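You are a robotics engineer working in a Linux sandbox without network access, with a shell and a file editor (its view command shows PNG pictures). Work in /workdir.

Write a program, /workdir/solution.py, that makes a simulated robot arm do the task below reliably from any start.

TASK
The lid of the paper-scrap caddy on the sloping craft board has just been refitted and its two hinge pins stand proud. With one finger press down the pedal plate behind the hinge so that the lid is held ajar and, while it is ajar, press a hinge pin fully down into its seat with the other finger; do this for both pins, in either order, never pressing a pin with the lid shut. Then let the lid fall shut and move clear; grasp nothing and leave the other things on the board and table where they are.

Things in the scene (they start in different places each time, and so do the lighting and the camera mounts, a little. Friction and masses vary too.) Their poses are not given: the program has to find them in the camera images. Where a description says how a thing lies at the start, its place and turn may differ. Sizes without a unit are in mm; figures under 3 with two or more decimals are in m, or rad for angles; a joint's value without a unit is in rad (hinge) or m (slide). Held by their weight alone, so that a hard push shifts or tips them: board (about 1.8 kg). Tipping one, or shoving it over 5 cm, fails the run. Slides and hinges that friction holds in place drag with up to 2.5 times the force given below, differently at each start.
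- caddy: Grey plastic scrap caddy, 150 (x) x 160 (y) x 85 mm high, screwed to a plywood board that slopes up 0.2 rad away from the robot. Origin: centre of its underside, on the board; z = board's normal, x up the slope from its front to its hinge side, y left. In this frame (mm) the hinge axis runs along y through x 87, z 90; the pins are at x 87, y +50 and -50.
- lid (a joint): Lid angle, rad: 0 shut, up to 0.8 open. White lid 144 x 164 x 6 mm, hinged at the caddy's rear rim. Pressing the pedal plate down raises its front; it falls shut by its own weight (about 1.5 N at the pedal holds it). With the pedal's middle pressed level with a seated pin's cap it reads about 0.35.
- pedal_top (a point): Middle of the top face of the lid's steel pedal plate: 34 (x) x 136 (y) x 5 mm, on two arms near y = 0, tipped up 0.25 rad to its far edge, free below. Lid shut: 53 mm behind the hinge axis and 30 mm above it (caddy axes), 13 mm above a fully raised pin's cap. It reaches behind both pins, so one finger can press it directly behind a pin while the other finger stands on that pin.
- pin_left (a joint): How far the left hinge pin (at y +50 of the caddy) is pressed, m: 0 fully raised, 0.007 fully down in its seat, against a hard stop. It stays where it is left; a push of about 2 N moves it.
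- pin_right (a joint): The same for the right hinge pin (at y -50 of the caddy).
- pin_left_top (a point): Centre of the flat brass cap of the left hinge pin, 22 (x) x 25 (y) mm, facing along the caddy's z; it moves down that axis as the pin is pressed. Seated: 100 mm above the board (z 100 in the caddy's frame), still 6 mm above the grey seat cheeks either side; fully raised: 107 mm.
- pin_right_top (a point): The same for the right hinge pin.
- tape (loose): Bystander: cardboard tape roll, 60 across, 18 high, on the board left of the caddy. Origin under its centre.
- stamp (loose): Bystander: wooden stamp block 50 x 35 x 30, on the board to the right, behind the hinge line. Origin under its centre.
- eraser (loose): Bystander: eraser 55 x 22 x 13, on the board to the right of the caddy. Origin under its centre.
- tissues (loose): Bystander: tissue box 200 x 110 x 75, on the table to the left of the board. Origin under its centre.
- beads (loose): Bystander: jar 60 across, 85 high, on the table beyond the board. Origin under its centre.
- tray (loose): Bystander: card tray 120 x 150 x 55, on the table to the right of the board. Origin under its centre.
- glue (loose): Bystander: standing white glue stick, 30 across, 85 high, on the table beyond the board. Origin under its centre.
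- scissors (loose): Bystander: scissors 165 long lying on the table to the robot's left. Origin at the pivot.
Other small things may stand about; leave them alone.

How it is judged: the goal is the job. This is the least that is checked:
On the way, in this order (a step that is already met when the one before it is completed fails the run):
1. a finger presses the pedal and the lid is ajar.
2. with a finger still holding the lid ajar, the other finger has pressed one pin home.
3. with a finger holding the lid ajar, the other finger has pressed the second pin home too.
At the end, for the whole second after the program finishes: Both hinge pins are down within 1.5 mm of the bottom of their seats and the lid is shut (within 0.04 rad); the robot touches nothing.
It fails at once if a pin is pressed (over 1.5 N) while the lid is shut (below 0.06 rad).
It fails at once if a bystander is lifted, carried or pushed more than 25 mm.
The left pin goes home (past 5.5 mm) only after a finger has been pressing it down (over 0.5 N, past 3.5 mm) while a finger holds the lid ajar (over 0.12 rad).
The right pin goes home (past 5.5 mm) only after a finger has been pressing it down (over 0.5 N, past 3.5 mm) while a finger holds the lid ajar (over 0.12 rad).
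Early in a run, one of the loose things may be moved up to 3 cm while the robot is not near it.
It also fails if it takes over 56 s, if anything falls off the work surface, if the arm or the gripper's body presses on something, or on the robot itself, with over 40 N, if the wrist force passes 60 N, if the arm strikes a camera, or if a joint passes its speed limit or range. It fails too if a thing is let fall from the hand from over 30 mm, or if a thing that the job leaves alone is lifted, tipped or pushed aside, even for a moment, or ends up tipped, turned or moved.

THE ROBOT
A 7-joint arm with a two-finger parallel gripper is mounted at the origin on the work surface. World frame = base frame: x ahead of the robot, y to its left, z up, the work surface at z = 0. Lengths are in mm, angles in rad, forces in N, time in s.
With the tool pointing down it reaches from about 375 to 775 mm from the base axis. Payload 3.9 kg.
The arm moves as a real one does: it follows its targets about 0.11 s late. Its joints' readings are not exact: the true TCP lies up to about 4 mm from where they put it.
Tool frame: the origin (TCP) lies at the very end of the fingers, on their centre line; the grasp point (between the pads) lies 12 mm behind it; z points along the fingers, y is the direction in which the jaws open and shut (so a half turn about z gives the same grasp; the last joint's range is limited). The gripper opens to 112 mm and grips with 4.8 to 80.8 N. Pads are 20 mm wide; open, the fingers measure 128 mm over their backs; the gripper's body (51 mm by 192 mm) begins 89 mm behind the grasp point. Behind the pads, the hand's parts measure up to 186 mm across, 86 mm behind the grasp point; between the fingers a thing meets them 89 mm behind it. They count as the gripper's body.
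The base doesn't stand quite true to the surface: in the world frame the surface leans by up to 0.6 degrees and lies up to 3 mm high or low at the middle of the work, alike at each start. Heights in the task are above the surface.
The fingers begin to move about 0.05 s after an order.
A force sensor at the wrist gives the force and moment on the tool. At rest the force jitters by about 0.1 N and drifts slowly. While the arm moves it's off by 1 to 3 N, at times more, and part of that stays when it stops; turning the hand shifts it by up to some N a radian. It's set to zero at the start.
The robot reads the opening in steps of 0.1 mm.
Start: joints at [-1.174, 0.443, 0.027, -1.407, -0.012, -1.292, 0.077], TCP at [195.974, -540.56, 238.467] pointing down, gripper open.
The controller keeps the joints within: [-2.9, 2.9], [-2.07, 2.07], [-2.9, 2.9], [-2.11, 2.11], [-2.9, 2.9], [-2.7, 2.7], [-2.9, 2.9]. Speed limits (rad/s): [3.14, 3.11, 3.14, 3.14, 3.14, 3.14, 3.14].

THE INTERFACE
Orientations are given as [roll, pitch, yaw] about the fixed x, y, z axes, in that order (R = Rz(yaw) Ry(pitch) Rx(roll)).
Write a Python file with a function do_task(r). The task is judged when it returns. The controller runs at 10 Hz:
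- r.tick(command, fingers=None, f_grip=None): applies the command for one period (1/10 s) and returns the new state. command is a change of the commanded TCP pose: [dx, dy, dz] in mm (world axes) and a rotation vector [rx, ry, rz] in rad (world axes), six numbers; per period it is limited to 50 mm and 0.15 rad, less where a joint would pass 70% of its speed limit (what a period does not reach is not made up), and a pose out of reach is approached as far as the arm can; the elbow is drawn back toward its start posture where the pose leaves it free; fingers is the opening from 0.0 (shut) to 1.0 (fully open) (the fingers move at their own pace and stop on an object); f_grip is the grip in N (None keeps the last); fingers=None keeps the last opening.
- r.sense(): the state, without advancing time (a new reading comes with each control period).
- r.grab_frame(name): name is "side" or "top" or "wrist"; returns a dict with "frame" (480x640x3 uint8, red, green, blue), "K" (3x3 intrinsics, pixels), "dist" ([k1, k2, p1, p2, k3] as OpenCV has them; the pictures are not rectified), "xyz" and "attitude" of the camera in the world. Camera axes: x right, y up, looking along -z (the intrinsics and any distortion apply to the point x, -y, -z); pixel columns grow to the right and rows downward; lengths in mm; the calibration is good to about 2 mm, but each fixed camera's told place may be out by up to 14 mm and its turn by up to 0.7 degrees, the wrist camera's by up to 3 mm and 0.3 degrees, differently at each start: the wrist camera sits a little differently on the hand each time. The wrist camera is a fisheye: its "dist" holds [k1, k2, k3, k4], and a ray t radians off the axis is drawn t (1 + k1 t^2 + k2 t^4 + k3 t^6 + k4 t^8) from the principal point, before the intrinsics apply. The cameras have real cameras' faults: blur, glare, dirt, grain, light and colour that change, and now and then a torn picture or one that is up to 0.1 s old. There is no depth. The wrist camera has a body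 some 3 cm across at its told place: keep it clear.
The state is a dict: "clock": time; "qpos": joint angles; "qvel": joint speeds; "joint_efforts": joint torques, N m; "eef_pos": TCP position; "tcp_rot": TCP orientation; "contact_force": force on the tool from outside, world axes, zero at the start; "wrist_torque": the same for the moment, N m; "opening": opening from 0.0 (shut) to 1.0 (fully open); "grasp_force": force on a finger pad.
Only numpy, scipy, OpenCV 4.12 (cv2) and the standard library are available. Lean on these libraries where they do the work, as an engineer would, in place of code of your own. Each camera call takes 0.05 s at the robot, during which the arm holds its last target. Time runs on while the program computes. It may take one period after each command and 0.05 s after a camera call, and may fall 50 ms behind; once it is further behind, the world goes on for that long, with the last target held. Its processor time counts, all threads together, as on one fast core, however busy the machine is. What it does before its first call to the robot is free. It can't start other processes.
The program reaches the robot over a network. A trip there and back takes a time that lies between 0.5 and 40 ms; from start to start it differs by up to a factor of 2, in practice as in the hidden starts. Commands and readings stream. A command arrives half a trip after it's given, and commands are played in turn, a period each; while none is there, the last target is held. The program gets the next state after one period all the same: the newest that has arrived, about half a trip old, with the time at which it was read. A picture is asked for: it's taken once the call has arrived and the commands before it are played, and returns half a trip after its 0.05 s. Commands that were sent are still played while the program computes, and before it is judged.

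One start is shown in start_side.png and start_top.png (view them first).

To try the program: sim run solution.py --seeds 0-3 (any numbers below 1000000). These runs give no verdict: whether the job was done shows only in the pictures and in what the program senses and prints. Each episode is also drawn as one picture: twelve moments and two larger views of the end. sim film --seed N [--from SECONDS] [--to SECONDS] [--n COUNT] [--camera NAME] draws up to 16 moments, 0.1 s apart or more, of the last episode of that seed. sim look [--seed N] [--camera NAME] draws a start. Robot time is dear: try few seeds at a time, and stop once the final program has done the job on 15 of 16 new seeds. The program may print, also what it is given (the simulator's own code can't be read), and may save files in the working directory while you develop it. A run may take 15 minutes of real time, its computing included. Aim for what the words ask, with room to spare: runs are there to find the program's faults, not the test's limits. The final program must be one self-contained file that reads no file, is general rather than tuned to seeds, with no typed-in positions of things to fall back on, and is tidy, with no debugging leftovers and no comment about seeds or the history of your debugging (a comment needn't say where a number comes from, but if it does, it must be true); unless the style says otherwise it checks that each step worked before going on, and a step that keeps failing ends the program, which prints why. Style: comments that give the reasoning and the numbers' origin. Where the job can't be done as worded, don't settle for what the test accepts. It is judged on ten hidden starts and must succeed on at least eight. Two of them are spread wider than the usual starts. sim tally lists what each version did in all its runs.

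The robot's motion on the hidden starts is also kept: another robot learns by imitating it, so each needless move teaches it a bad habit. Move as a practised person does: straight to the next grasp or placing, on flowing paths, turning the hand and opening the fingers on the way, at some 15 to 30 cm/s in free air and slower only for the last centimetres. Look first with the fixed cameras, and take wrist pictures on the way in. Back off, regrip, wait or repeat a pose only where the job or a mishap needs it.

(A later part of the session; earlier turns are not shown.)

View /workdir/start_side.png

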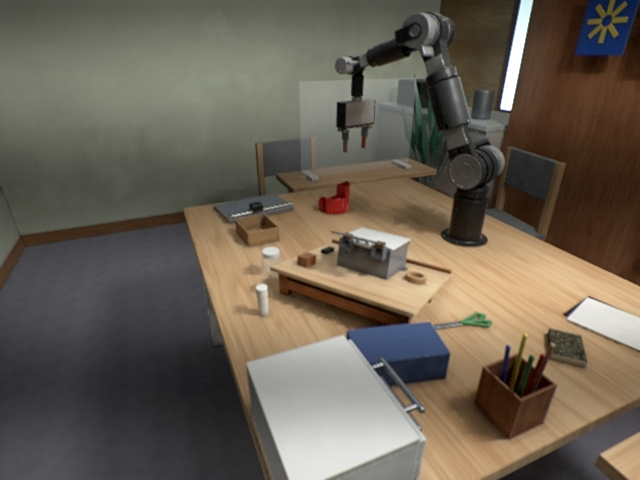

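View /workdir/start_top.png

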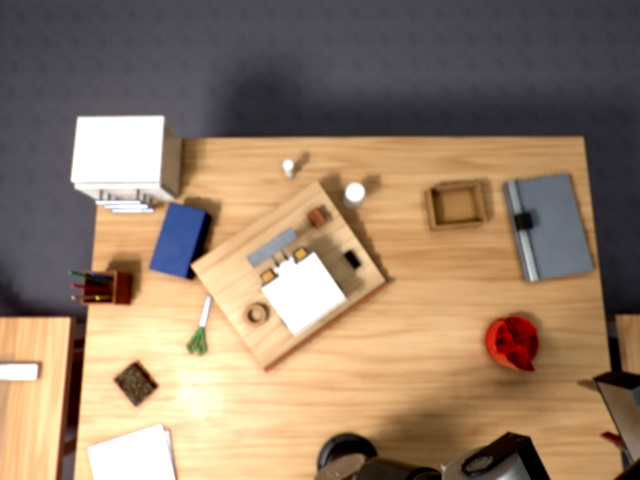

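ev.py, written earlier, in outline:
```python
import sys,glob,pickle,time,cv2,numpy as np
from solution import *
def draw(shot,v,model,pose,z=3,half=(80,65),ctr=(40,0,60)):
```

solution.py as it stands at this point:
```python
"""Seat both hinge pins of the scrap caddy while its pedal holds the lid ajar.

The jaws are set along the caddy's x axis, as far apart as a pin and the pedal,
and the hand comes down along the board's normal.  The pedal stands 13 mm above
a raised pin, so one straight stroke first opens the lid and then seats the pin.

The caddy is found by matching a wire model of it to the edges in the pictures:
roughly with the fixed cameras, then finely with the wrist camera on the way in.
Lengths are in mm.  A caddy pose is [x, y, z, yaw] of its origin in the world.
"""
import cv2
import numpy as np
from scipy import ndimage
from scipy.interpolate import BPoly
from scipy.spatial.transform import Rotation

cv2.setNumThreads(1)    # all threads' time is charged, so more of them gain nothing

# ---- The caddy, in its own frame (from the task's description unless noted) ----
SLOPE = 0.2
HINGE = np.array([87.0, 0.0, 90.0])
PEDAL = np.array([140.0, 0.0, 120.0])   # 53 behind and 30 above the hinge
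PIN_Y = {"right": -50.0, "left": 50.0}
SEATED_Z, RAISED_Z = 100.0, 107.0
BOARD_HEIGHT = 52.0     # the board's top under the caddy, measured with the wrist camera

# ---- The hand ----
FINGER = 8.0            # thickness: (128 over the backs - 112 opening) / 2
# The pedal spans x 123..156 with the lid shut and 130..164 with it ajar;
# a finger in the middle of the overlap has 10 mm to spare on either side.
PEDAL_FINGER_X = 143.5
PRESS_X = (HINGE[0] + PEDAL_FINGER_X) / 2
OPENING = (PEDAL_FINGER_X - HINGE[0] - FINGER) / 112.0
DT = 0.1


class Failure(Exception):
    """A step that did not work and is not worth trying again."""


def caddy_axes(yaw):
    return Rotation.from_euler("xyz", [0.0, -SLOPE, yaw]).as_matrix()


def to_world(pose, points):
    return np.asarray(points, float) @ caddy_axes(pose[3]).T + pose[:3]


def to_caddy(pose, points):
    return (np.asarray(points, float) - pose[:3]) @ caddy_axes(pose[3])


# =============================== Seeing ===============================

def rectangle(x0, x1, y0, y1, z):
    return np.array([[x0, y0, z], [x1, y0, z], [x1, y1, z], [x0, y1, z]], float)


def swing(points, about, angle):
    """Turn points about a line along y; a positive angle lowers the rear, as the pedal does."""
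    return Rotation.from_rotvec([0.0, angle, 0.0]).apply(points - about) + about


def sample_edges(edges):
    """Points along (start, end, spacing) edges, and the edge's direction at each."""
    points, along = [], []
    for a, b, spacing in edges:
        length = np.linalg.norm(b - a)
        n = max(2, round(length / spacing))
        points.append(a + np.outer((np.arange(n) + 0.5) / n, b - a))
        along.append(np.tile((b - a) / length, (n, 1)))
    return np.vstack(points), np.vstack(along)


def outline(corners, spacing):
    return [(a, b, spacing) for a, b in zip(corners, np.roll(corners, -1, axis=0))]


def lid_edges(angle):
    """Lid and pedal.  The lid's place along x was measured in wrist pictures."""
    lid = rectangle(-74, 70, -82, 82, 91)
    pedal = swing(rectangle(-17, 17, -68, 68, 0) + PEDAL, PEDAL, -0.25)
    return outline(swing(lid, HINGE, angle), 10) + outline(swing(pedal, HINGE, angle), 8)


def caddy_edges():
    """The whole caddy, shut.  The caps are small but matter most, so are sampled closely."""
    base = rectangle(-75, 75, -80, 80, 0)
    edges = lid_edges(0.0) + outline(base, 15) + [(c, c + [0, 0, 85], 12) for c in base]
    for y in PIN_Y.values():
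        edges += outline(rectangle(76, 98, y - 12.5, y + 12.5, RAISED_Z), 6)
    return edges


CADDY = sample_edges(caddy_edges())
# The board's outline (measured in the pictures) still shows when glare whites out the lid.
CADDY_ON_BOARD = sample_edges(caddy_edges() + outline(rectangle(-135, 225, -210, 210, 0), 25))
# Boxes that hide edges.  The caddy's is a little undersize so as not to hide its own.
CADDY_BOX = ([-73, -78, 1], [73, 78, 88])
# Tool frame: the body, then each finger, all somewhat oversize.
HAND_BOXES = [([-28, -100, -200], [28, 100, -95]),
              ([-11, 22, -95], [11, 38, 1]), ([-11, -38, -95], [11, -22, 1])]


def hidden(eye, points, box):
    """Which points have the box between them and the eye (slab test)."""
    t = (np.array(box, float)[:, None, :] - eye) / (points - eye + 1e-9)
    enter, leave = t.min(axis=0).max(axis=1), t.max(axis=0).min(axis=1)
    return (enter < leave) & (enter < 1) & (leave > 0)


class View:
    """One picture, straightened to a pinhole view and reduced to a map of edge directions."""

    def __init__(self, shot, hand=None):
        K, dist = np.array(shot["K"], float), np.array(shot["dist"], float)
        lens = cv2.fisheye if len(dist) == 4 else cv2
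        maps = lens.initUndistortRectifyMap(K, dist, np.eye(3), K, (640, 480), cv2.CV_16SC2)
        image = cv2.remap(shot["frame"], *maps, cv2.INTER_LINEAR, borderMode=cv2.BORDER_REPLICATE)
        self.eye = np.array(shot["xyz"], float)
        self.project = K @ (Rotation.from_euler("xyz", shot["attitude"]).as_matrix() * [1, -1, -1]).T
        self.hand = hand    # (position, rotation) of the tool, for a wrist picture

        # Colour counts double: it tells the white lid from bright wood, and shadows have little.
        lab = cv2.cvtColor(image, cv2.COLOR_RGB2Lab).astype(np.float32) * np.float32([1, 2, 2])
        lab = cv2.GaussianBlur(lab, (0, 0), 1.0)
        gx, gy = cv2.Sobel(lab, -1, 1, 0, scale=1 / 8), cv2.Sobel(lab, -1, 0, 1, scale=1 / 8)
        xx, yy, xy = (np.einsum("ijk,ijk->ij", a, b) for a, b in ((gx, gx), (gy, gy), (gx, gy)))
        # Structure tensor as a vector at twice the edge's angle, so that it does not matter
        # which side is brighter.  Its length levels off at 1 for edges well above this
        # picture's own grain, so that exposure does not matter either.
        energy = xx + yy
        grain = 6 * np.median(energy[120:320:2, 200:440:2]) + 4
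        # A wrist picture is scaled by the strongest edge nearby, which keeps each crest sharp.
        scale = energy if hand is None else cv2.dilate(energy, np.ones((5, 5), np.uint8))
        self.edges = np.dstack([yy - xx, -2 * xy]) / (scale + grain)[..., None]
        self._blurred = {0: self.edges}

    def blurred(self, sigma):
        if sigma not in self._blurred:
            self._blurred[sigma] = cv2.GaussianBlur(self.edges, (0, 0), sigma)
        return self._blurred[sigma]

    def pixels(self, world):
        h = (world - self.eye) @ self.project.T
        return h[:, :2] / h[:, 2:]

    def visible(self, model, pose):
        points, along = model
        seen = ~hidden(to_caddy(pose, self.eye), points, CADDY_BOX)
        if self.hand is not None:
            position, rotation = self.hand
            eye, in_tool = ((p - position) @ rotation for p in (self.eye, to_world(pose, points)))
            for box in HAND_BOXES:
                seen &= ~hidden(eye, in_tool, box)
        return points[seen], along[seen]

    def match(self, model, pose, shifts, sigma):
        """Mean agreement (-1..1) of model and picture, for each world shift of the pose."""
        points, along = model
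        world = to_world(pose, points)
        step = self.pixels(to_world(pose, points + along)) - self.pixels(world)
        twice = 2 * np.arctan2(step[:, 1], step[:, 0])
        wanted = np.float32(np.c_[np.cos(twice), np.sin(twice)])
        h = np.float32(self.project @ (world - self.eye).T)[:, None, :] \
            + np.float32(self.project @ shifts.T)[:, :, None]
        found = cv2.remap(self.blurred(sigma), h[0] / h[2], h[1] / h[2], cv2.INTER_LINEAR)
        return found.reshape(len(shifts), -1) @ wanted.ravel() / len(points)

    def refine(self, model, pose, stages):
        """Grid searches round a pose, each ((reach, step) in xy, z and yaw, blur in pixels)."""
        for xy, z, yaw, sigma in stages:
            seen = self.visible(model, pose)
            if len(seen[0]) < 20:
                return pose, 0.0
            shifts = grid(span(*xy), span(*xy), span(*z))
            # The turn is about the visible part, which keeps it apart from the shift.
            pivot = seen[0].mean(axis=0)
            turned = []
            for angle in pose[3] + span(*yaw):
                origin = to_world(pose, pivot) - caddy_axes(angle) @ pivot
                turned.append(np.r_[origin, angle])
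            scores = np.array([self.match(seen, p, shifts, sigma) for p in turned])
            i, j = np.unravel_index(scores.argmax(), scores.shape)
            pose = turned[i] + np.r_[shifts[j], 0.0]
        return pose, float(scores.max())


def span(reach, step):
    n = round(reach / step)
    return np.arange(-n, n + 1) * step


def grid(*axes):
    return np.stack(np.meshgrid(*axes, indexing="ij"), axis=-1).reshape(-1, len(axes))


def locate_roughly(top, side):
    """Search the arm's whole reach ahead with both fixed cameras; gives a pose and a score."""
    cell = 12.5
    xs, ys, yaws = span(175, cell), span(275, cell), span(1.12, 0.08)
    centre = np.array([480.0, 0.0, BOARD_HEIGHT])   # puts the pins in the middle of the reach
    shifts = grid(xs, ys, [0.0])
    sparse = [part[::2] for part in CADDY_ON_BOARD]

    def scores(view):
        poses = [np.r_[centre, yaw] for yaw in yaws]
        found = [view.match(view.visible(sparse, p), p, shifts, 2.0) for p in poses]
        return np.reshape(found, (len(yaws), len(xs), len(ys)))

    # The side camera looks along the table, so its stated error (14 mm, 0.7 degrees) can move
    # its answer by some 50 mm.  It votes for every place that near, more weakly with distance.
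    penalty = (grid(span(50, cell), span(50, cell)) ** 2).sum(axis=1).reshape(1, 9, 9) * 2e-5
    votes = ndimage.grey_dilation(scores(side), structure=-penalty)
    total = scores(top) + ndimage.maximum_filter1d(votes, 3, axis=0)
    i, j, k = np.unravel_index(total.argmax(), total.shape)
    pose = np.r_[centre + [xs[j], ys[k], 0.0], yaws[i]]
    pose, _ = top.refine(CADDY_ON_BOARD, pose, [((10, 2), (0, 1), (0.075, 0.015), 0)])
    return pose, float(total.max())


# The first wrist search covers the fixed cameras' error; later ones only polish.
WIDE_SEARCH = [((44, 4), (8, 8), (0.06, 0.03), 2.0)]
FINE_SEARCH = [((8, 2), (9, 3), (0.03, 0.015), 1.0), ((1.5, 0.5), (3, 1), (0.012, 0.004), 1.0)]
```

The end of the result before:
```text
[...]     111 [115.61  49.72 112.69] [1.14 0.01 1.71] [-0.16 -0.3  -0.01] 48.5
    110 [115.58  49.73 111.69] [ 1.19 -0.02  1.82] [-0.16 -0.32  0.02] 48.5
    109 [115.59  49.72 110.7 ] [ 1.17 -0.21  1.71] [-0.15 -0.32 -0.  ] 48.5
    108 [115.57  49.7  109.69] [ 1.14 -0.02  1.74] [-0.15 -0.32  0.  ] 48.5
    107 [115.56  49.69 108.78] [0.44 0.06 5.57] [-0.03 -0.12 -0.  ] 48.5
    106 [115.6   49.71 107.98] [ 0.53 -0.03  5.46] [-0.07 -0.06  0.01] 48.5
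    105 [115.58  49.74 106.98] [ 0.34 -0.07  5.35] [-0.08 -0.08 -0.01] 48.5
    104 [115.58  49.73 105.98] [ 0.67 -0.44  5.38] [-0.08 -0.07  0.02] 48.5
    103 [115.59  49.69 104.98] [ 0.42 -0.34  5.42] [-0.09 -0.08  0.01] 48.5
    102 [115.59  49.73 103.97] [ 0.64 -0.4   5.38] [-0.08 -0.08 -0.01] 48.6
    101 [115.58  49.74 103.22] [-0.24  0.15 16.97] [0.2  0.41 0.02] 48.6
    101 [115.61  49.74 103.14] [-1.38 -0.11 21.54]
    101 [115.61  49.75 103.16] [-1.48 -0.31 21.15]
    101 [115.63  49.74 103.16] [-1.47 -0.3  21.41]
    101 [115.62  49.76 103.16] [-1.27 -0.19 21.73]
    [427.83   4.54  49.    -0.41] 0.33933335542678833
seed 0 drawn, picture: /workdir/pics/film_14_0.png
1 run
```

```bash
cd /workdir; cat > ev2.py <<'E'
from ev import *
o=pickle.load(open('data/p1.pkl','rb'))
T=[];p=np.array([428.83,5.04,48.5,-.41])
for n,f,s in o:
    v=View(f,(s['eef_pos'],Rotation.from_euler('xyz',s['tcp_rot']).as_matrix()) if n=='wrist' else None)
    T.append(draw(f,v,CADDY,p,z=3,half=(110,75)))
sheet(T,3)
E
python3 ev2.py
```

View /workdir/m.png

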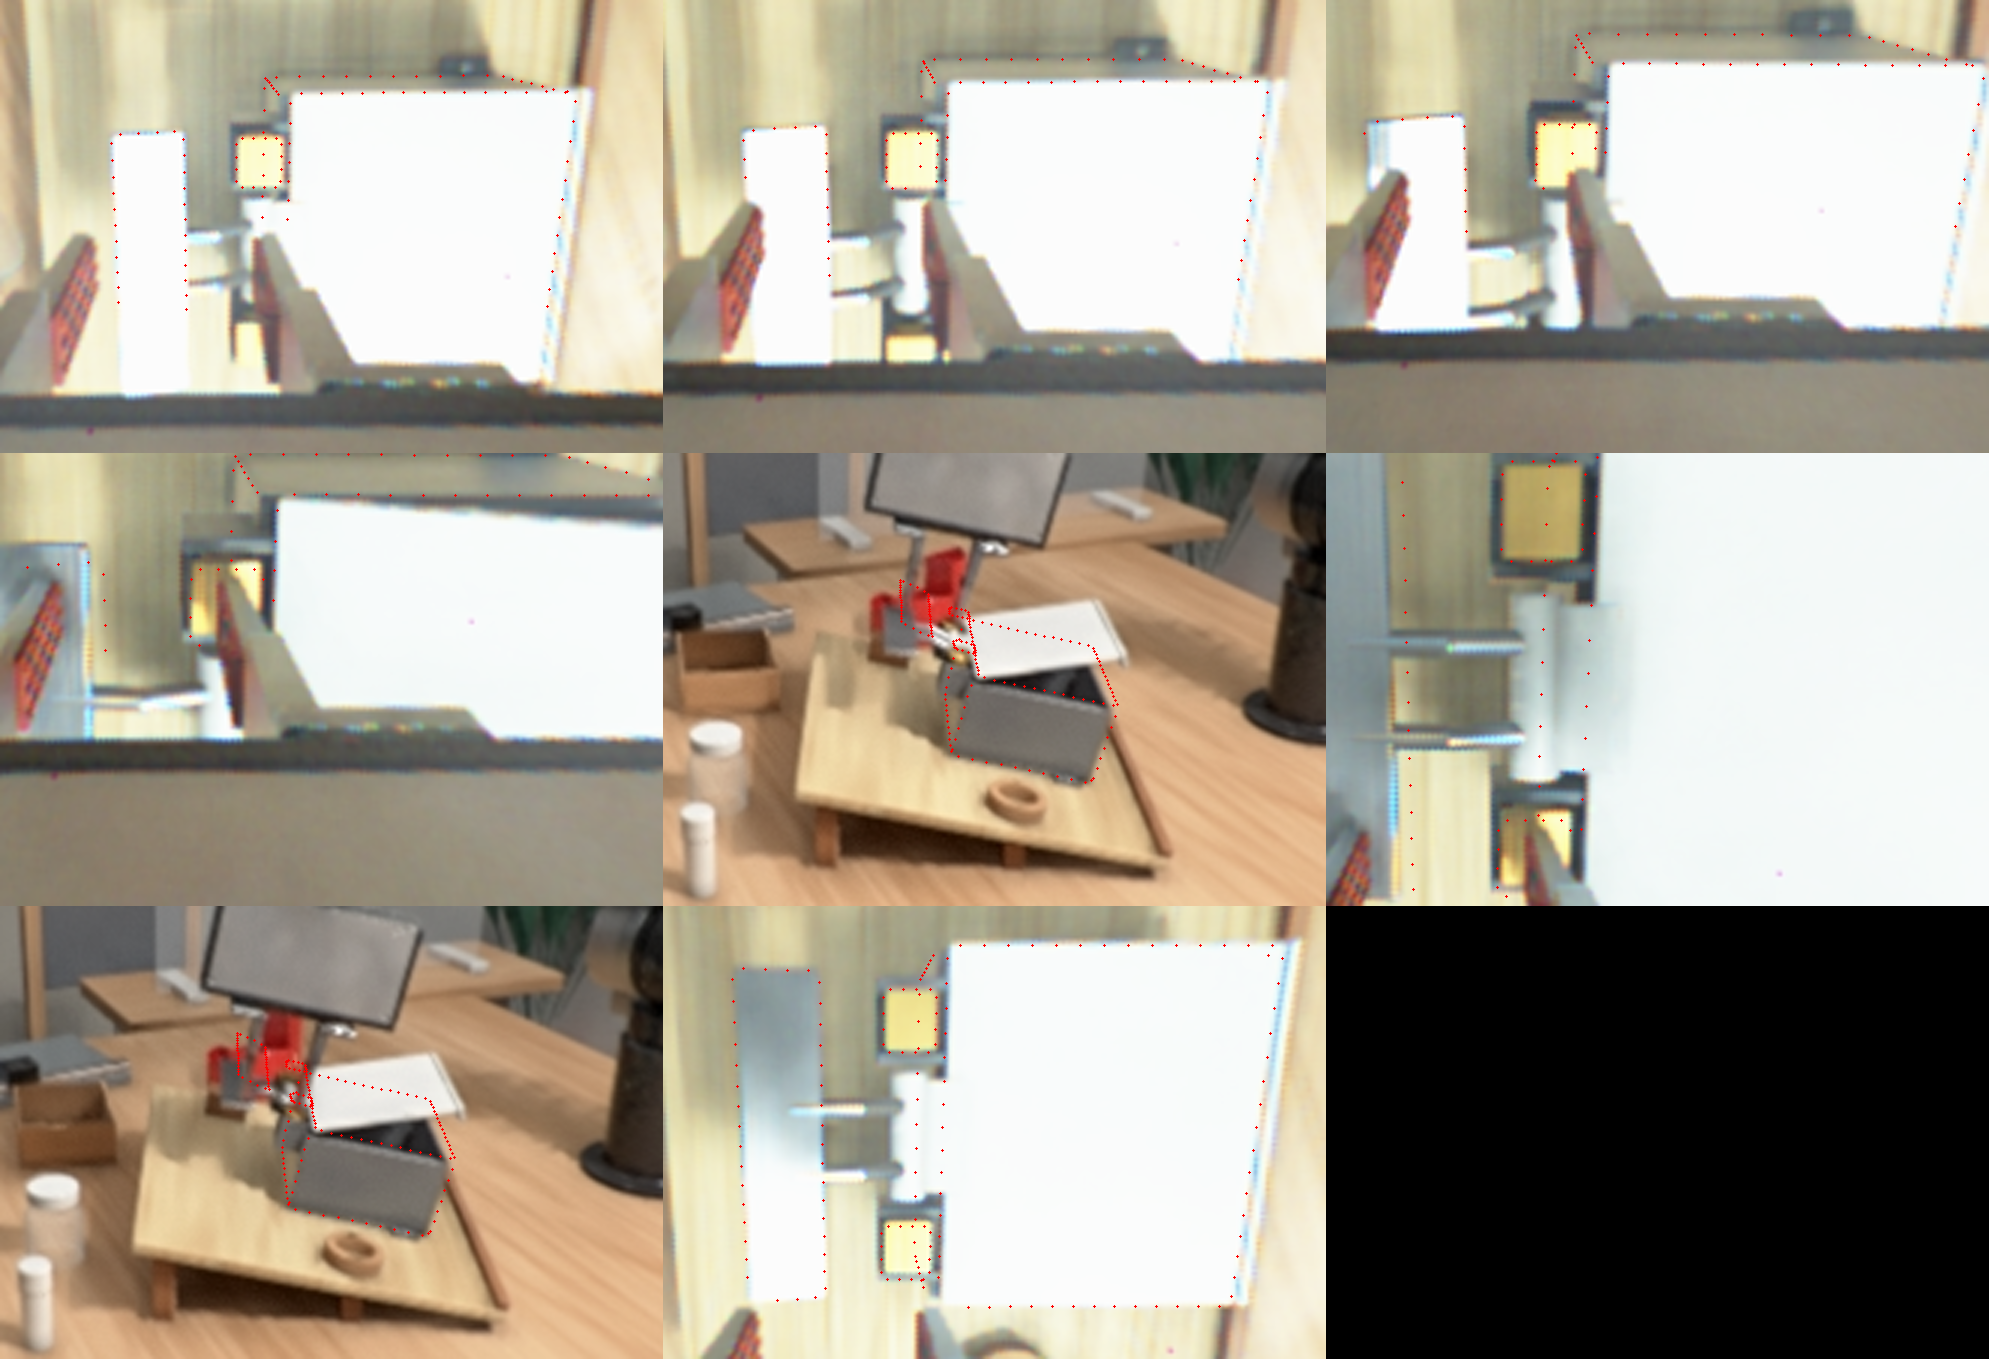

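```bash
cd /workdir; cat > ev3.py <<'E'
from ev import *
T=[]
for fn,i,p in (('data/p1.pkl',7,[428.4,4.8,48.5,-.41]),('data/p1.pkl',1,[428.4,4.8,48.5,-.41]),('data/p0.pkl',8,[459.2,167.9,48.5,.09]),('data/p0.pkl',7,[459.2,167.9,48.5,.09])):
    n,f,s=pickle.load(open(fn,'rb'))[i];p=np.array(p)
    R=Rotation.from_euler('xyz',f['attitude']).as_matrix()*[1,-1,-1]
    xs=np.arange(-100,120,.25);ys=np.arange(-95,0,.25)
    P=grid(ys,xs,[91.])[:,[1,0,2]]
    c=(to_world(p,P)-f['xyz'])@R
    uv=cv2.fisheye.projectPoints(c.reshape(-1,1,3),np.zeros(3),np.zeros(3),np.array(f['K']),np.array(f['dist']))[0].reshape(len(ys),len(xs),2).astype('f')
    im=cv2.remap(f['frame'][...,::-1].copy(),uv,None,cv2.INTER_CUBIC)
    pr=im[80:200].mean((0,2)); print(fn,i,dict(zip(xs[40:130:4].astype(int).tolist(),pr[40:130:4].round().astype(int).tolist())))
    pr=im[64:88].mean((0,2)); print(dict(zip(xs[650:720:4].astype(int).tolist(),pr[650:720:4].round().astype(int).tolist())))
    for x in range(-100,120,10): cv2.line(im,((x+100)*4,0),((x+100)*4,20 if x%50 else 40),(0,0,255))
    for y in range(-90,0,10): cv2.line(im,(860,(y+95)*4),(880,(y+95)*4),(0,0,255))
    T.append(im)
sheet(T,2)
E
python3 ev3.py
```

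View /workdir/m.png

```text
data/p1.pkl 7 {-90: 212, -89: 210, -88: 208, -87: 205, -86: 203, -85: 197, -84: 189, -83: 190, -82: 199, -81: 220, -80: 240, -79: 250, -78: 247, -77: 225, -76: 202, -75: 213, -74: 238, -73: 248, -72: 250, -71: 251, -70: 250, -69: 250, -68: 250}
{62: 249, 63: 249, 64: 249, 65: 250, 66: 251, 67: 251, 68: 240, 69: 201, 70: 155, 71: 128, 72: 128, 73: 136, 74: 147, 75: 155, 76: 157, 77: 156, 78: 152, 79: 149}
data/p1.pkl 1 {-90: 225, -89: 224, -88: 224, -87: 223, -86: 221, -85: 220, -84: 220, -83: 221, -82: 226, -81: 235, -80: 245, -79: 250, -78: 250, -77: 244, -76: 230, -75: 222, -74: 231, -73: 246, -72: 252, -71: 252, -70: 252, -69: 252, -68: 252}
{62: 251, 63: 251, 64: 251, 65: 251, 66: 251, 67: 252, 68: 250, 69: 240, 70: 193, 71: 154, 72: 145, 73: 150, 74: 151, 75: 154, 76: 163, 77: 168, 78: 171, 79: 170}
data/p0.pkl 8 {-90: 87, -89: 87, -88: 87, -87: 87, -86: 88, -85: 93, -84: 100, -83: 114, -82: 131, -81: 146, -80: 155, -79: 155, -78: 146, -77: 137, -76: 135, -75: 144, -74: 156, -73: 163, -72: 168, -71: 170, -70: 171, -69: 171, -68: 171}
{62: 183, 63: 183, 64: 182, 65: 183, 66: 185, 67: 191, 68: 191, 69: 169, 70: 129, 71: 96, 72: 82, 73: 86, 74: 95, 75: 101, 76: 100, 77: 98, 78: 96, 79: 95}
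data/p0.pkl 7 {-90: 82, -89: 80, -88: 73, -87: 65, -86: 63, -85: 68, -84: 82, -83: 107, -82: 134, -81: 156, -80: 165, -79: 160, -78: 145, -77: 129, -76: 132, -75: 149, -74: 166, -73: 175, -72: 180, -71: 182, -70: 182, -69: 182, -68: 182}
{62: 189, 63: 189, 64: 189, 65: 192, 66: 195, 67: 198, 68: 186, 69: 152, 70: 114, 71: 97, 72: 91, 73: 97, 74: 102, 75: 107, 76: 111, 77: 115, 78: 116, 79: 117}
```

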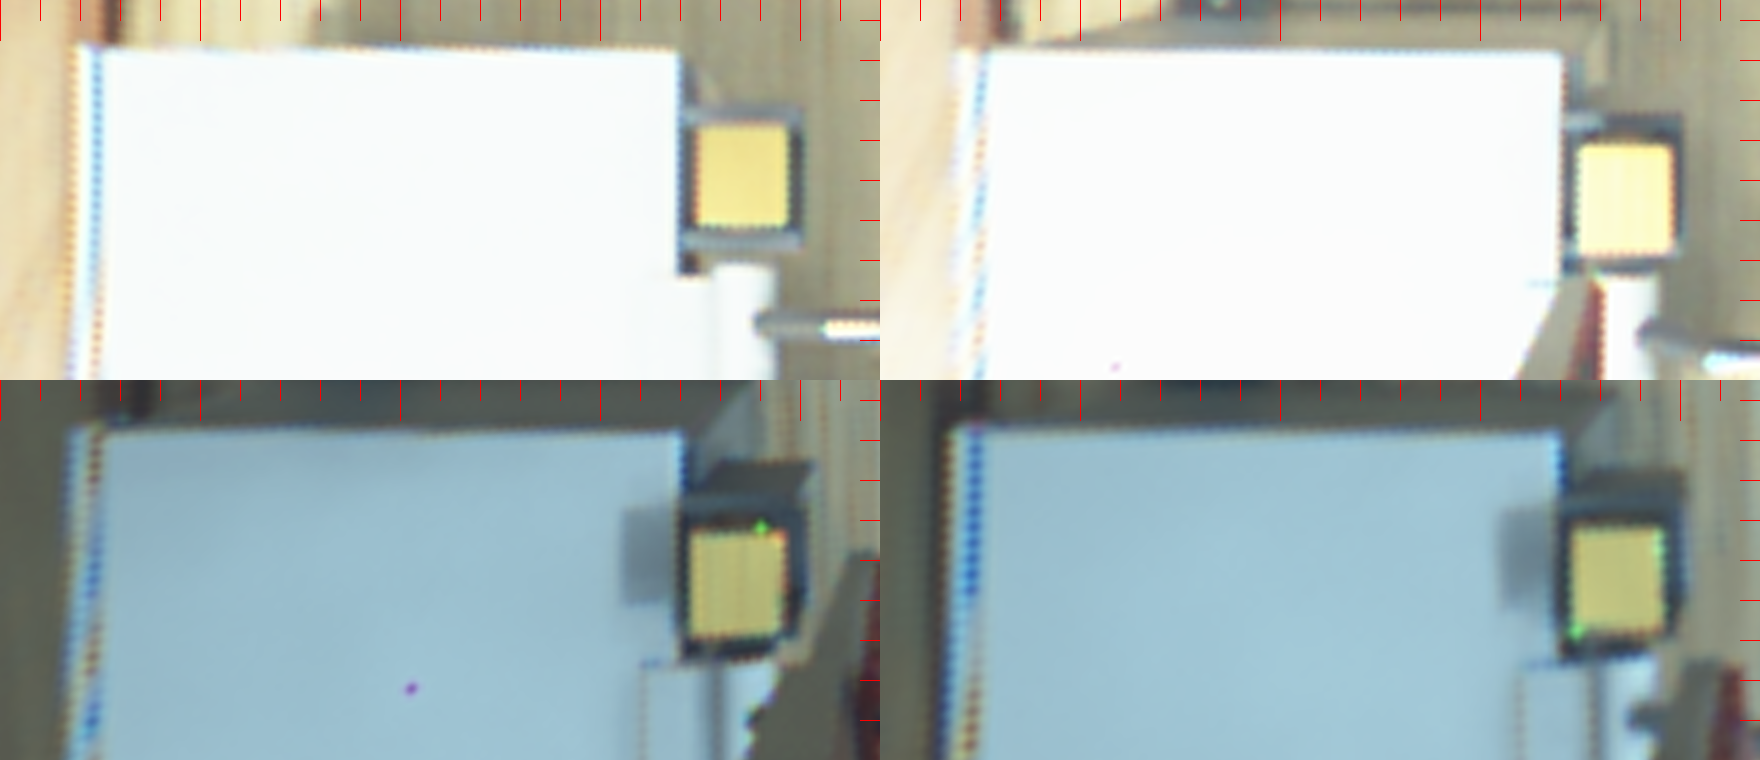

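```bash
cd /workdir; python3 - <<'E'
s=open('solution.py').read()
s=s.replace("BOARD_HEIGHT = 52.0     # the board's top under the caddy, measured with the wrist camera","BOARD_HEIGHT = 49.0     # how thick the board's stand makes it under the caddy; measured by touch")
s=s.replace('''    """Lid and pedal.  The lid's place along x was measured in wrist pictures."""
    lid = rectangle(-74, 70, -82, 82, 91)
    pedal = swing(rectangle(-17, 17, -68, 68, 0) + PEDAL, PEDAL, -0.25)
    return outline(swing(lid, HINGE, angle), 10) + outline(swing(pedal, HINGE, angle), 8)
''','''    """Lid and pedal.  Wrist pictures show the lid at x -75..69, with a lip out to -82."""
    lid = swing(rectangle(-82, 69, -82, 82, 91), HINGE, angle)
    lip = swing(np.array([[-75.0, -82, 91], [-75.0, 82, 91]]), HINGE, angle)
    pedal = swing(swing(rectangle(-17, 17, -68, 68, 0) + PEDAL, PEDAL, -0.25), HINGE, angle)
    return outline(lid, 10) + [(*lip, 20)] + outline(pedal, 8)
''')
s=s[:s.index("# The first wrist search")]
s+='''# The wrist search first covers the fixed cameras' error, then closes in to half a pixel.
WIDE_SEARCH = [((48, 4), (0, 1), (0.06, 0.03), 2.0)]
FINE_SEARCH = [((8, 2), (6, 3), (0.03, 0.015), 1.0), ((2, 0.5), (3, 1), (0.012, 0.004), 1.0)]
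# Least scores that count as having seen the caddy.
ROUGH_SCORE, WRIST_SCORE = 0.3, 0.15


# =============================== Moving ===============================

HOVER_Z = 135.0         # 11 mm above the shut pedal's highest edge
STOP_FORCE = 11.0       # the stiffest pin (2.5 x 2 N) and the pedal (1.5 N) take well under this
TRIES = 3


def over(pin, z):
    """Where the TCP is, in the caddy's frame, with one finger over a pin and one over the pedal."""
    return np.array([PRESS_X, PIN_Y[pin], z])


def flowing_path(controls, top_speed, end_speed, speed_up=700.0, slow_down=400.0):
    """One point per control period along a Bezier curve, with bounded changes of speed."""
    curve = BPoly(np.array(controls, float)[:, None, :], [0, 1])(np.linspace(0, 1, 400))
    gaps = np.linalg.norm(np.diff(curve, axis=0), axis=1)
    length = np.cumsum(gaps)
    middle = length - gaps / 2
    speed = np.minimum(np.sqrt(2 * speed_up * middle),
                       np.sqrt(end_speed ** 2 + 2 * slow_down * (length[-1] - middle)))
    clock = np.r_[0.0, np.cumsum(gaps / np.minimum(speed, top_speed))]
    ticks = np.linspace(0, clock[-1], int(np.ceil(clock[-1] / DT)) + 1)[1:]
    return np.column_stack([np.interp(ticks, clock, axis) for axis in curve.T])


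class Job:
    """Moves are planned in the caddy's frame, so a better look at it bends the move under way."""

    def __init__(self, robot):
        self.robot = robot
        self.rough = self.find_caddy()
        self.pose = self.rough.copy()       # the best knowledge of the caddy's pose
        self.steered = self.rough.copy()    # follows it smoothly, and is what the hand goes by
        self.sighting = None                # the latest wrist fit
        self.confirmed = False              # whether that fit agrees with the one before it
        self.state = robot.sense()
        self.position = np.array(self.state["eef_pos"], float)              # as commanded
        self.rotation = Rotation.from_euler("xyz", self.state["tcp_rot"])   # as commanded
        self.local = to_caddy(self.pose, self.position)
        self.hand_in_caddy = self.choose_hand_turn()

    def find_caddy(self):
        for _ in range(TRIES):
            top, side = (View(self.robot.grab_frame(name)) for name in ("top", "side"))
            pose, score = locate_roughly(top, side)
            if score >= ROUGH_SCORE:
                return pose
        raise Failure(f"the fixed cameras do not show the caddy (score {score:.2f})")

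    def choose_hand_turn(self):
        """Jaws along the caddy's x: the shorter turn, unless the last joint lacks room for it."""
        camera_right = Rotation.from_matrix([[0, -1, 0], [-1, 0, 0], [0, 0, -1]])
        x, y, _ = to_world(self.pose, over("left", SEATED_Z))
        # With the hand near vertical, the last joint takes up the base's swing less the hand's turn.
        base_swing = np.arctan2(y, x) - np.arctan2(self.position[1], self.position[0])
        hand_turn = self.pose[3] - np.pi / 2 - self.state["tcp_rot"][2]
        if self.state["qpos"][6] + base_swing - hand_turn < 2.65:   # its limit is 2.9
            return camera_right
        return camera_right * Rotation.from_rotvec([0, 0, np.pi])

    def step(self, local, turn_share=1.0):
        """One period towards a point of the caddy's frame, doing a share of the turn still due."""
        self.steered += 0.45 * (self.pose - self.steered)
        position = to_world(self.steered, local)
        upright = Rotation.from_matrix(caddy_axes(self.steered[3])) * self.hand_in_caddy
        turn = (upright * self.rotation.inv()).as_rotvec() * turn_share
        turn *= min(1.0, 0.14 / (np.linalg.norm(turn) + 1e-9))      # the controller allows 0.15
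        self.state = self.robot.tick([*(position - self.position), *turn], fingers=OPENING)
        self.position, self.local = position, np.array(local)
        self.rotation = Rotation.from_rotvec(turn) * self.rotation

    def follow(self, path):
        for point in path:
            self.step(point)

    def height(self):
        return to_caddy(self.pose, self.state["eef_pos"])[2]

    def push(self):
        """Force on the fingers along the board's normal."""
        return np.dot(self.state["contact_force"], caddy_axes(self.pose[3])[:, 2])

    def wrist_view(self):
        shot = self.robot.grab_frame("wrist")
        state = self.robot.sense()
        return View(shot, (state["eef_pos"], Rotation.from_euler("xyz", state["tcp_rot"]).as_matrix()))

    def look(self, pin):
        """Refit the caddy.  Each fit starts afresh, so that two which agree are real evidence."""
        pose, score = self.wrist_view().refine(CADDY, self.rough, WIDE_SEARCH + FINE_SEARCH)
        self.confirmed = False
        if score < WRIST_SCORE:
            return
        if self.sighting is not None:
            spot = over(pin, SEATED_Z)
            apart = to_caddy(self.sighting, to_world(pose, spot)) - spot
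            # An 8 mm finger on a 22 mm cap has 7 mm to spare; allow half of that.
            self.confirmed = np.hypot(*apart[:2]) < 3.5 and abs(pose[3] - self.sighting[3]) < 0.04
        self.pose, self.sighting = pose.copy(), pose

    def make_sure(self, pin):
        """A picture can be torn or late; if two have not agreed yet, look again from the hover."""
        for _ in range(2 * TRIES):
            if self.confirmed:
                return
            self.follow([over(pin, HOVER_Z)] * 2)
            self.look(pin)
        if not self.confirmed:
            raise Failure("the wrist pictures do not agree on where the caddy is")

    def approach(self, pin):
        """One arc from the start to the hover, coming down along the board's normal."""
        # The hand's body hides the caddy until the hand is nearly over it, so the arc
        # stays high enough for two pictures on the way down.
        corner, hover = over(pin, 250.0), over(pin, HOVER_Z)
        controls = [self.local, (self.local + corner) / 2, corner, corner, over(pin, 200.0), hover]
        path = flowing_path(controls, top_speed=280.0, end_speed=40.0, slow_down=170.0)
        to_go = np.linalg.norm(path - hover, axis=1)
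        looks = [np.argmax(to_go < distance) for distance in (75.0, 35.0)]
        # The hand turns gently and has finished by the first picture.
        turned = np.sin(np.linspace(0, np.pi / 2, looks[0] + 1)) ** 2
        shares = np.diff(turned) / (1 - turned[:-1])
        for i, point in enumerate(path):
            self.step(point, shares[i] if i < len(shares) else 1.0)
            if i in looks:
                self.look(pin)

    def stroke(self, pin):
        """Come down on pedal and pin until the pin's hard stop; gives what was wrong, or None."""
        free = self.push()
        z, felt = HOVER_Z, []
        while self.push() - free < STOP_FORCE:
            # The stop is about 11 N/mm stiff and the arm runs on for some 0.2 s,
            # so the stroke eases from 40 mm/s to 6 mm/s before it gets there.
            z -= np.clip(0.22 * (z - SEATED_Z - 3.0), 0.6, 4.0)
            self.step(over(pin, z))
            felt.append((self.height(), self.push() - free))
            # The pedal must be pushing back before the other finger gets to the pin.
            if self.height() < RAISED_Z + 7.0 and max(f for _, f in felt) < 0.6:
                return "the pedal was not felt"
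            if z < SEATED_Z - 10.0:
                return "no hard stop was felt"

        # Either of two signs shows that the stop was the pin's.  The pin's drag (2 N or more)
        # set in over the last 7 mm; or the stop is nearer a seated cap's height than that of
        # the cheeks (6 mm lower) or of a raised cap (7 mm higher).
        stop = self.height()
        above, force = np.array(felt).T - [[stop], [0.0]]
        on_pin, on_pedal = force[(above > 1.5) & (above < 5.5)], force[(above > 9) & (above < 18)]
        slid = len(on_pin) and len(on_pedal) and np.median(on_pin) - np.median(on_pedal) > 1.0
        if not (slid or abs(stop - SEATED_Z) < 3.0):
            return f"the fingers stopped {stop - SEATED_Z:+.1f} mm from a seated cap's height"
        # Touch knows the height better than the camera does: keep it for the next stroke.
        self.pose[:3] += (stop - SEATED_Z) * caddy_axes(self.pose[3])[:, 2]
        print(f"{pin} pin seated")
        return None

    def seat(self, pin):
        for _ in range(TRIES):
            self.make_sure(pin)
            fault = self.stroke(pin)
            if fault is None:
                return
            print(f"{pin} pin: {fault}")
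            self.rise(HOVER_Z)
            self.confirmed = False
        raise Failure(f"the {pin} pin could not be seated: {fault}")

    def hop(self, pin):
        """Up off one pin and over to the other; the fingers leave the pedal before they cross."""
        controls = [self.local, self.local + [0, 0, 55], over(pin, 175.0), over(pin, HOVER_Z)]
        self.follow(flowing_path(controls, top_speed=170.0, end_speed=40.0, speed_up=400.0))

    def rise(self, z):
        """Straight up the normal, starting gently so that the lid rides down on the finger."""
        controls = [self.local, [*self.local[:2], z]]
        self.follow(flowing_path(controls, top_speed=180.0, end_speed=0.0, speed_up=300.0))

    def check_lid_shut(self):
        """The shut lid must fit the wrist picture better than one that hangs ajar."""
        models = [sample_edges(lid_edges(angle)) for angle in (0.0, 0.15, 0.3)]
        for _ in range(TRIES):
            view = self.wrist_view()
            scores = [view.refine(model, self.pose, FINE_SEARCH)[1] for model in models]
            if np.argmax(scores) == 0 and scores[0] >= WRIST_SCORE:
                return
            self.follow([self.local] * 3)
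        raise Failure("the lid is not seen to be shut")


def do_task(r):
    try:
        job = Job(r)
        job.approach("right")   # the nearer one: the arm starts out on the right
        job.seat("right")
        job.hop("left")
        job.seat("left")
        job.rise(200.0)         # well clear, and the wrist camera sees the whole lid from there
        job.check_lid_shut()
        print("both pins are seated and the lid is shut")
    except Failure as failure:
        print(f"stopped: {failure}")
'''
open('solution.py','w').write(s)
E
cat > dbg_tail.py <<'E'

import pickle,os,time
np.set_printoptions(suppress=True,precision=2,linewidth=220)
_do=do_task
REC={'shots':[],'ticks':[],'fits':[]}
class Wrap:
    def __init__(s,r): s.r=r
    def sense(s): return s.r.sense()
    def tick(s,*a,**k):
        st=s.r.tick(*a,**k); REC['ticks'].append((a[0],st)); return st
    def grab_frame(s,n):
        f=s.r.grab_frame(n); REC['shots'].append((n,f,s.r.sense())); return f
_ref=View.refine
def ref(self,m,p,st):
    q,sc=_ref(self,m,p,st); REC['fits'].append((len(REC['shots'])-1,q.copy(),sc)); return q,sc
View.refine=ref
_look=Job.look
def look(self,pin):
    _look(self,pin); print('look at',to_caddy(self.pose,self.robot.sense()['eef_pos']),'pose',self.pose,'d',self.pose-self.rough,round(REC['fits'][-1][2],2),self.confirmed)
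Job.look=look
_st=Job.stroke
def st(self,pin):
    n=len(REC['ticks']);f=self.push();p=self.pose.copy();res=_st(self,pin)
    print(' '.join('%.0f:%.1f'%(to_caddy(p,s['eef_pos'])[2],np.dot(s['contact_force'],caddy_axes(p[3])[:,2])-f) for c,s in REC['ticks'][n:]),'| z',round(self.pose[2],1),'j7',round(self.state['qpos'][6],2))
    return res
Job.stroke=st
def do_task(r):
    _do(Wrap(r)); print('lid',[round(f[2],2) for f in REC['fits'][-3:]])
    pickle.dump(REC,open('runs/%03d.pkl'%len(os.listdir('runs')),'wb'))
E
mkdir -p runs; cat solution.py dbg_tail.py > dbg.py; python3 ev.py | tail -16
python3 - <<'E'
from solution import *
np.set_printoptions(suppress=True,precision=0)
pose=np.array([450,50,49,0.]);S=to_caddy(pose,[196,-540,238]);c=over('right',250)
p=flowing_path([S,(S+c)/2,c,c,over('right',200),over('right',135)],280,40,slow_down=170);print(np.c_[p,to_world(pose,p)[:,2],np.r_[0,np.linalg.norm(np.diff(p,axis=0),axis=1)]*10])
l=over('right',98);print(flowing_path([l,l+[0,0,55],over('left',175),over('left',135)],170,40,400))
E
```

```text
fix/s0.pkl [438.71   2.51  49.    -0.42] 0.74 top [0. 0. 0. 0.] 0.63 side [ 1.95 12.78  0.    0.03] 0.55 0.37
fix/s1.pkl [526.03 115.96  49.     0.1 ] 0.73 top [0. 0. 0. 0.] 0.47 side [ 11.73 -17.38   0.    -0.02] 0.62 0.26
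fix/s10.pkl [552.72 -62.97  49.    -0.55] 0.64 top [0. 0. 0. 0.] 0.56 side [ 8. 20.  0.  0.] 0.54 0.15
fix/s11.pkl [403.   106.    49.     0.08] 0.55 top [0. 0. 0. 0.] 0.27 side [ 30. -16.   0.   0.] 0.56 0.14
fix/s13.pkl [526.  75.  49.   0.] 0.74 top [0. 0. 0. 0.] 0.5 side [-19.78 -24.63   0.     0.02] 0.58 0.14
fix/s18.pkl [499.  127.   49.   -0.4] 0.49 top [0. 0. 0. 0.] 0.26 side [ 5.96 13.43  0.    0.02] 0.56 0.15
fix/s20.pkl [440.88 -92.98  49.     0.12] 0.8 top [0. 0. 0. 0.] 0.45 side [14.  4.  0.  0.] 0.71 0.4
fix/s22.pkl [415.58 -90.    49.     0.02] 0.85 top [0. 0. 0. 0.] 0.56 side [-2.22 -7.37  0.   -0.02] 0.59 0.4
fix/s23.pkl [456.7   91.09  49.    -0.46] 0.72 top [0. 0. 0. 0.] 0.65 side [ 3.86 -7.13 -0.    0.03] 0.53 0.39
fix/s4.pkl [420.08 -17.58  49.    -0.59] 0.61 top [0. 0. 0. 0.] 0.62 side [21.73  4.92  0.    0.03] 0.46 0.39
fix/s5.pkl [458.63 147.05  49.    -0.21] 0.62 top [0. 0. 0. 0.] 0.45 side [8. 6. 0. 0.] 0.54 0.32
fix/s9.pkl [533.92 -60.97  49.    -0.12] 0.52 top [0. 0. 0. 0.] 0.35 side [14. 38.  0.  0.] 0.54 0.4
data/p0.pkl [460.94 161.48  49.     0.11] 0.83 top [0. 0. 0. 0.] 0.59 side [ 7.74 -1.39  0.   -0.02] 0.6 0.48
[460.942 161.484  49.      0.11 ] 0.0 0.039634307000000035 0.0006689670000001868
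[458.188 167.814  48.      0.095] 0.36679911613464355 0.03702867799999954 0.028101400999999804
[459.489 167.309  49.      0.091] 0.36033889651298523 0.03556783600000024 0.023693798000000044
[[-208. -585.  236.  239.    0.]
 [-202. -574.  236.  240.  126.]
 [-191. -557.  237.  243.  197.]
 [-178. -534.  237.  246.  263.]
 [-163. -511.  238.  250.  280.]
 [-149. -487.  238.  253.  280.]
 [-134. -463.  239.  257.  280.]
 [-120. -439.  240.  260.  280.]
 [-105. -415.  240.  264.  280.]
 [ -91. -391.  241.  267.  280.]
 [ -76. -367.  241.  270.  280.]
 [ -62. -343.  242.  274.  280.]
 [ -48. -319.  242.  277.  280.]
 [ -33. -295.  243.  280.  280.]
 [ -19. -271.  243.  284.  280.]
 [  -4. -247.  243.  287.  280.]
 [  10. -223.  243.  290.  280.]
 [  25. -199.  243.  292.  280.]
 [  39. -175.  243.  295.  280.]
 [  53. -152.  242.  296.  269.]
 [  66. -131.  240.  297.  252.]
 [  78. -111.  237.  297.  235.]
 [  89.  -93.  233.  296.  218.]
 [  99.  -76.  227.  292.  201.]
 [ 107.  -63.  218.  284.  183.]
 [ 112.  -55.  204.  271.  166.]
 [ 114.  -52.  189.  257.  150.]
 [ 115.  -50.  176.  245.  133.]
 [ 115.  -50.  165.  233.  116.]
 [ 115.  -50.  155.  223.   99.]
 [ 115.  -50.  146.  215.   82.]
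 [ 115.  -50.  140.  209.   65.]
 [ 115.  -50.  135.  204.   48.]]
[[115. -50. 100.]
 [115. -49. 106.]
 [115. -46. 116.]
 [115. -39. 127.]
 [115. -28. 138.]
 [115. -14. 147.]
 [115.   1. 152.]
 [115.  17. 155.]
 [115.  33. 154.]
 [115.  44. 148.]
 [115.  49. 141.]
 [115.  50. 135.]]
```

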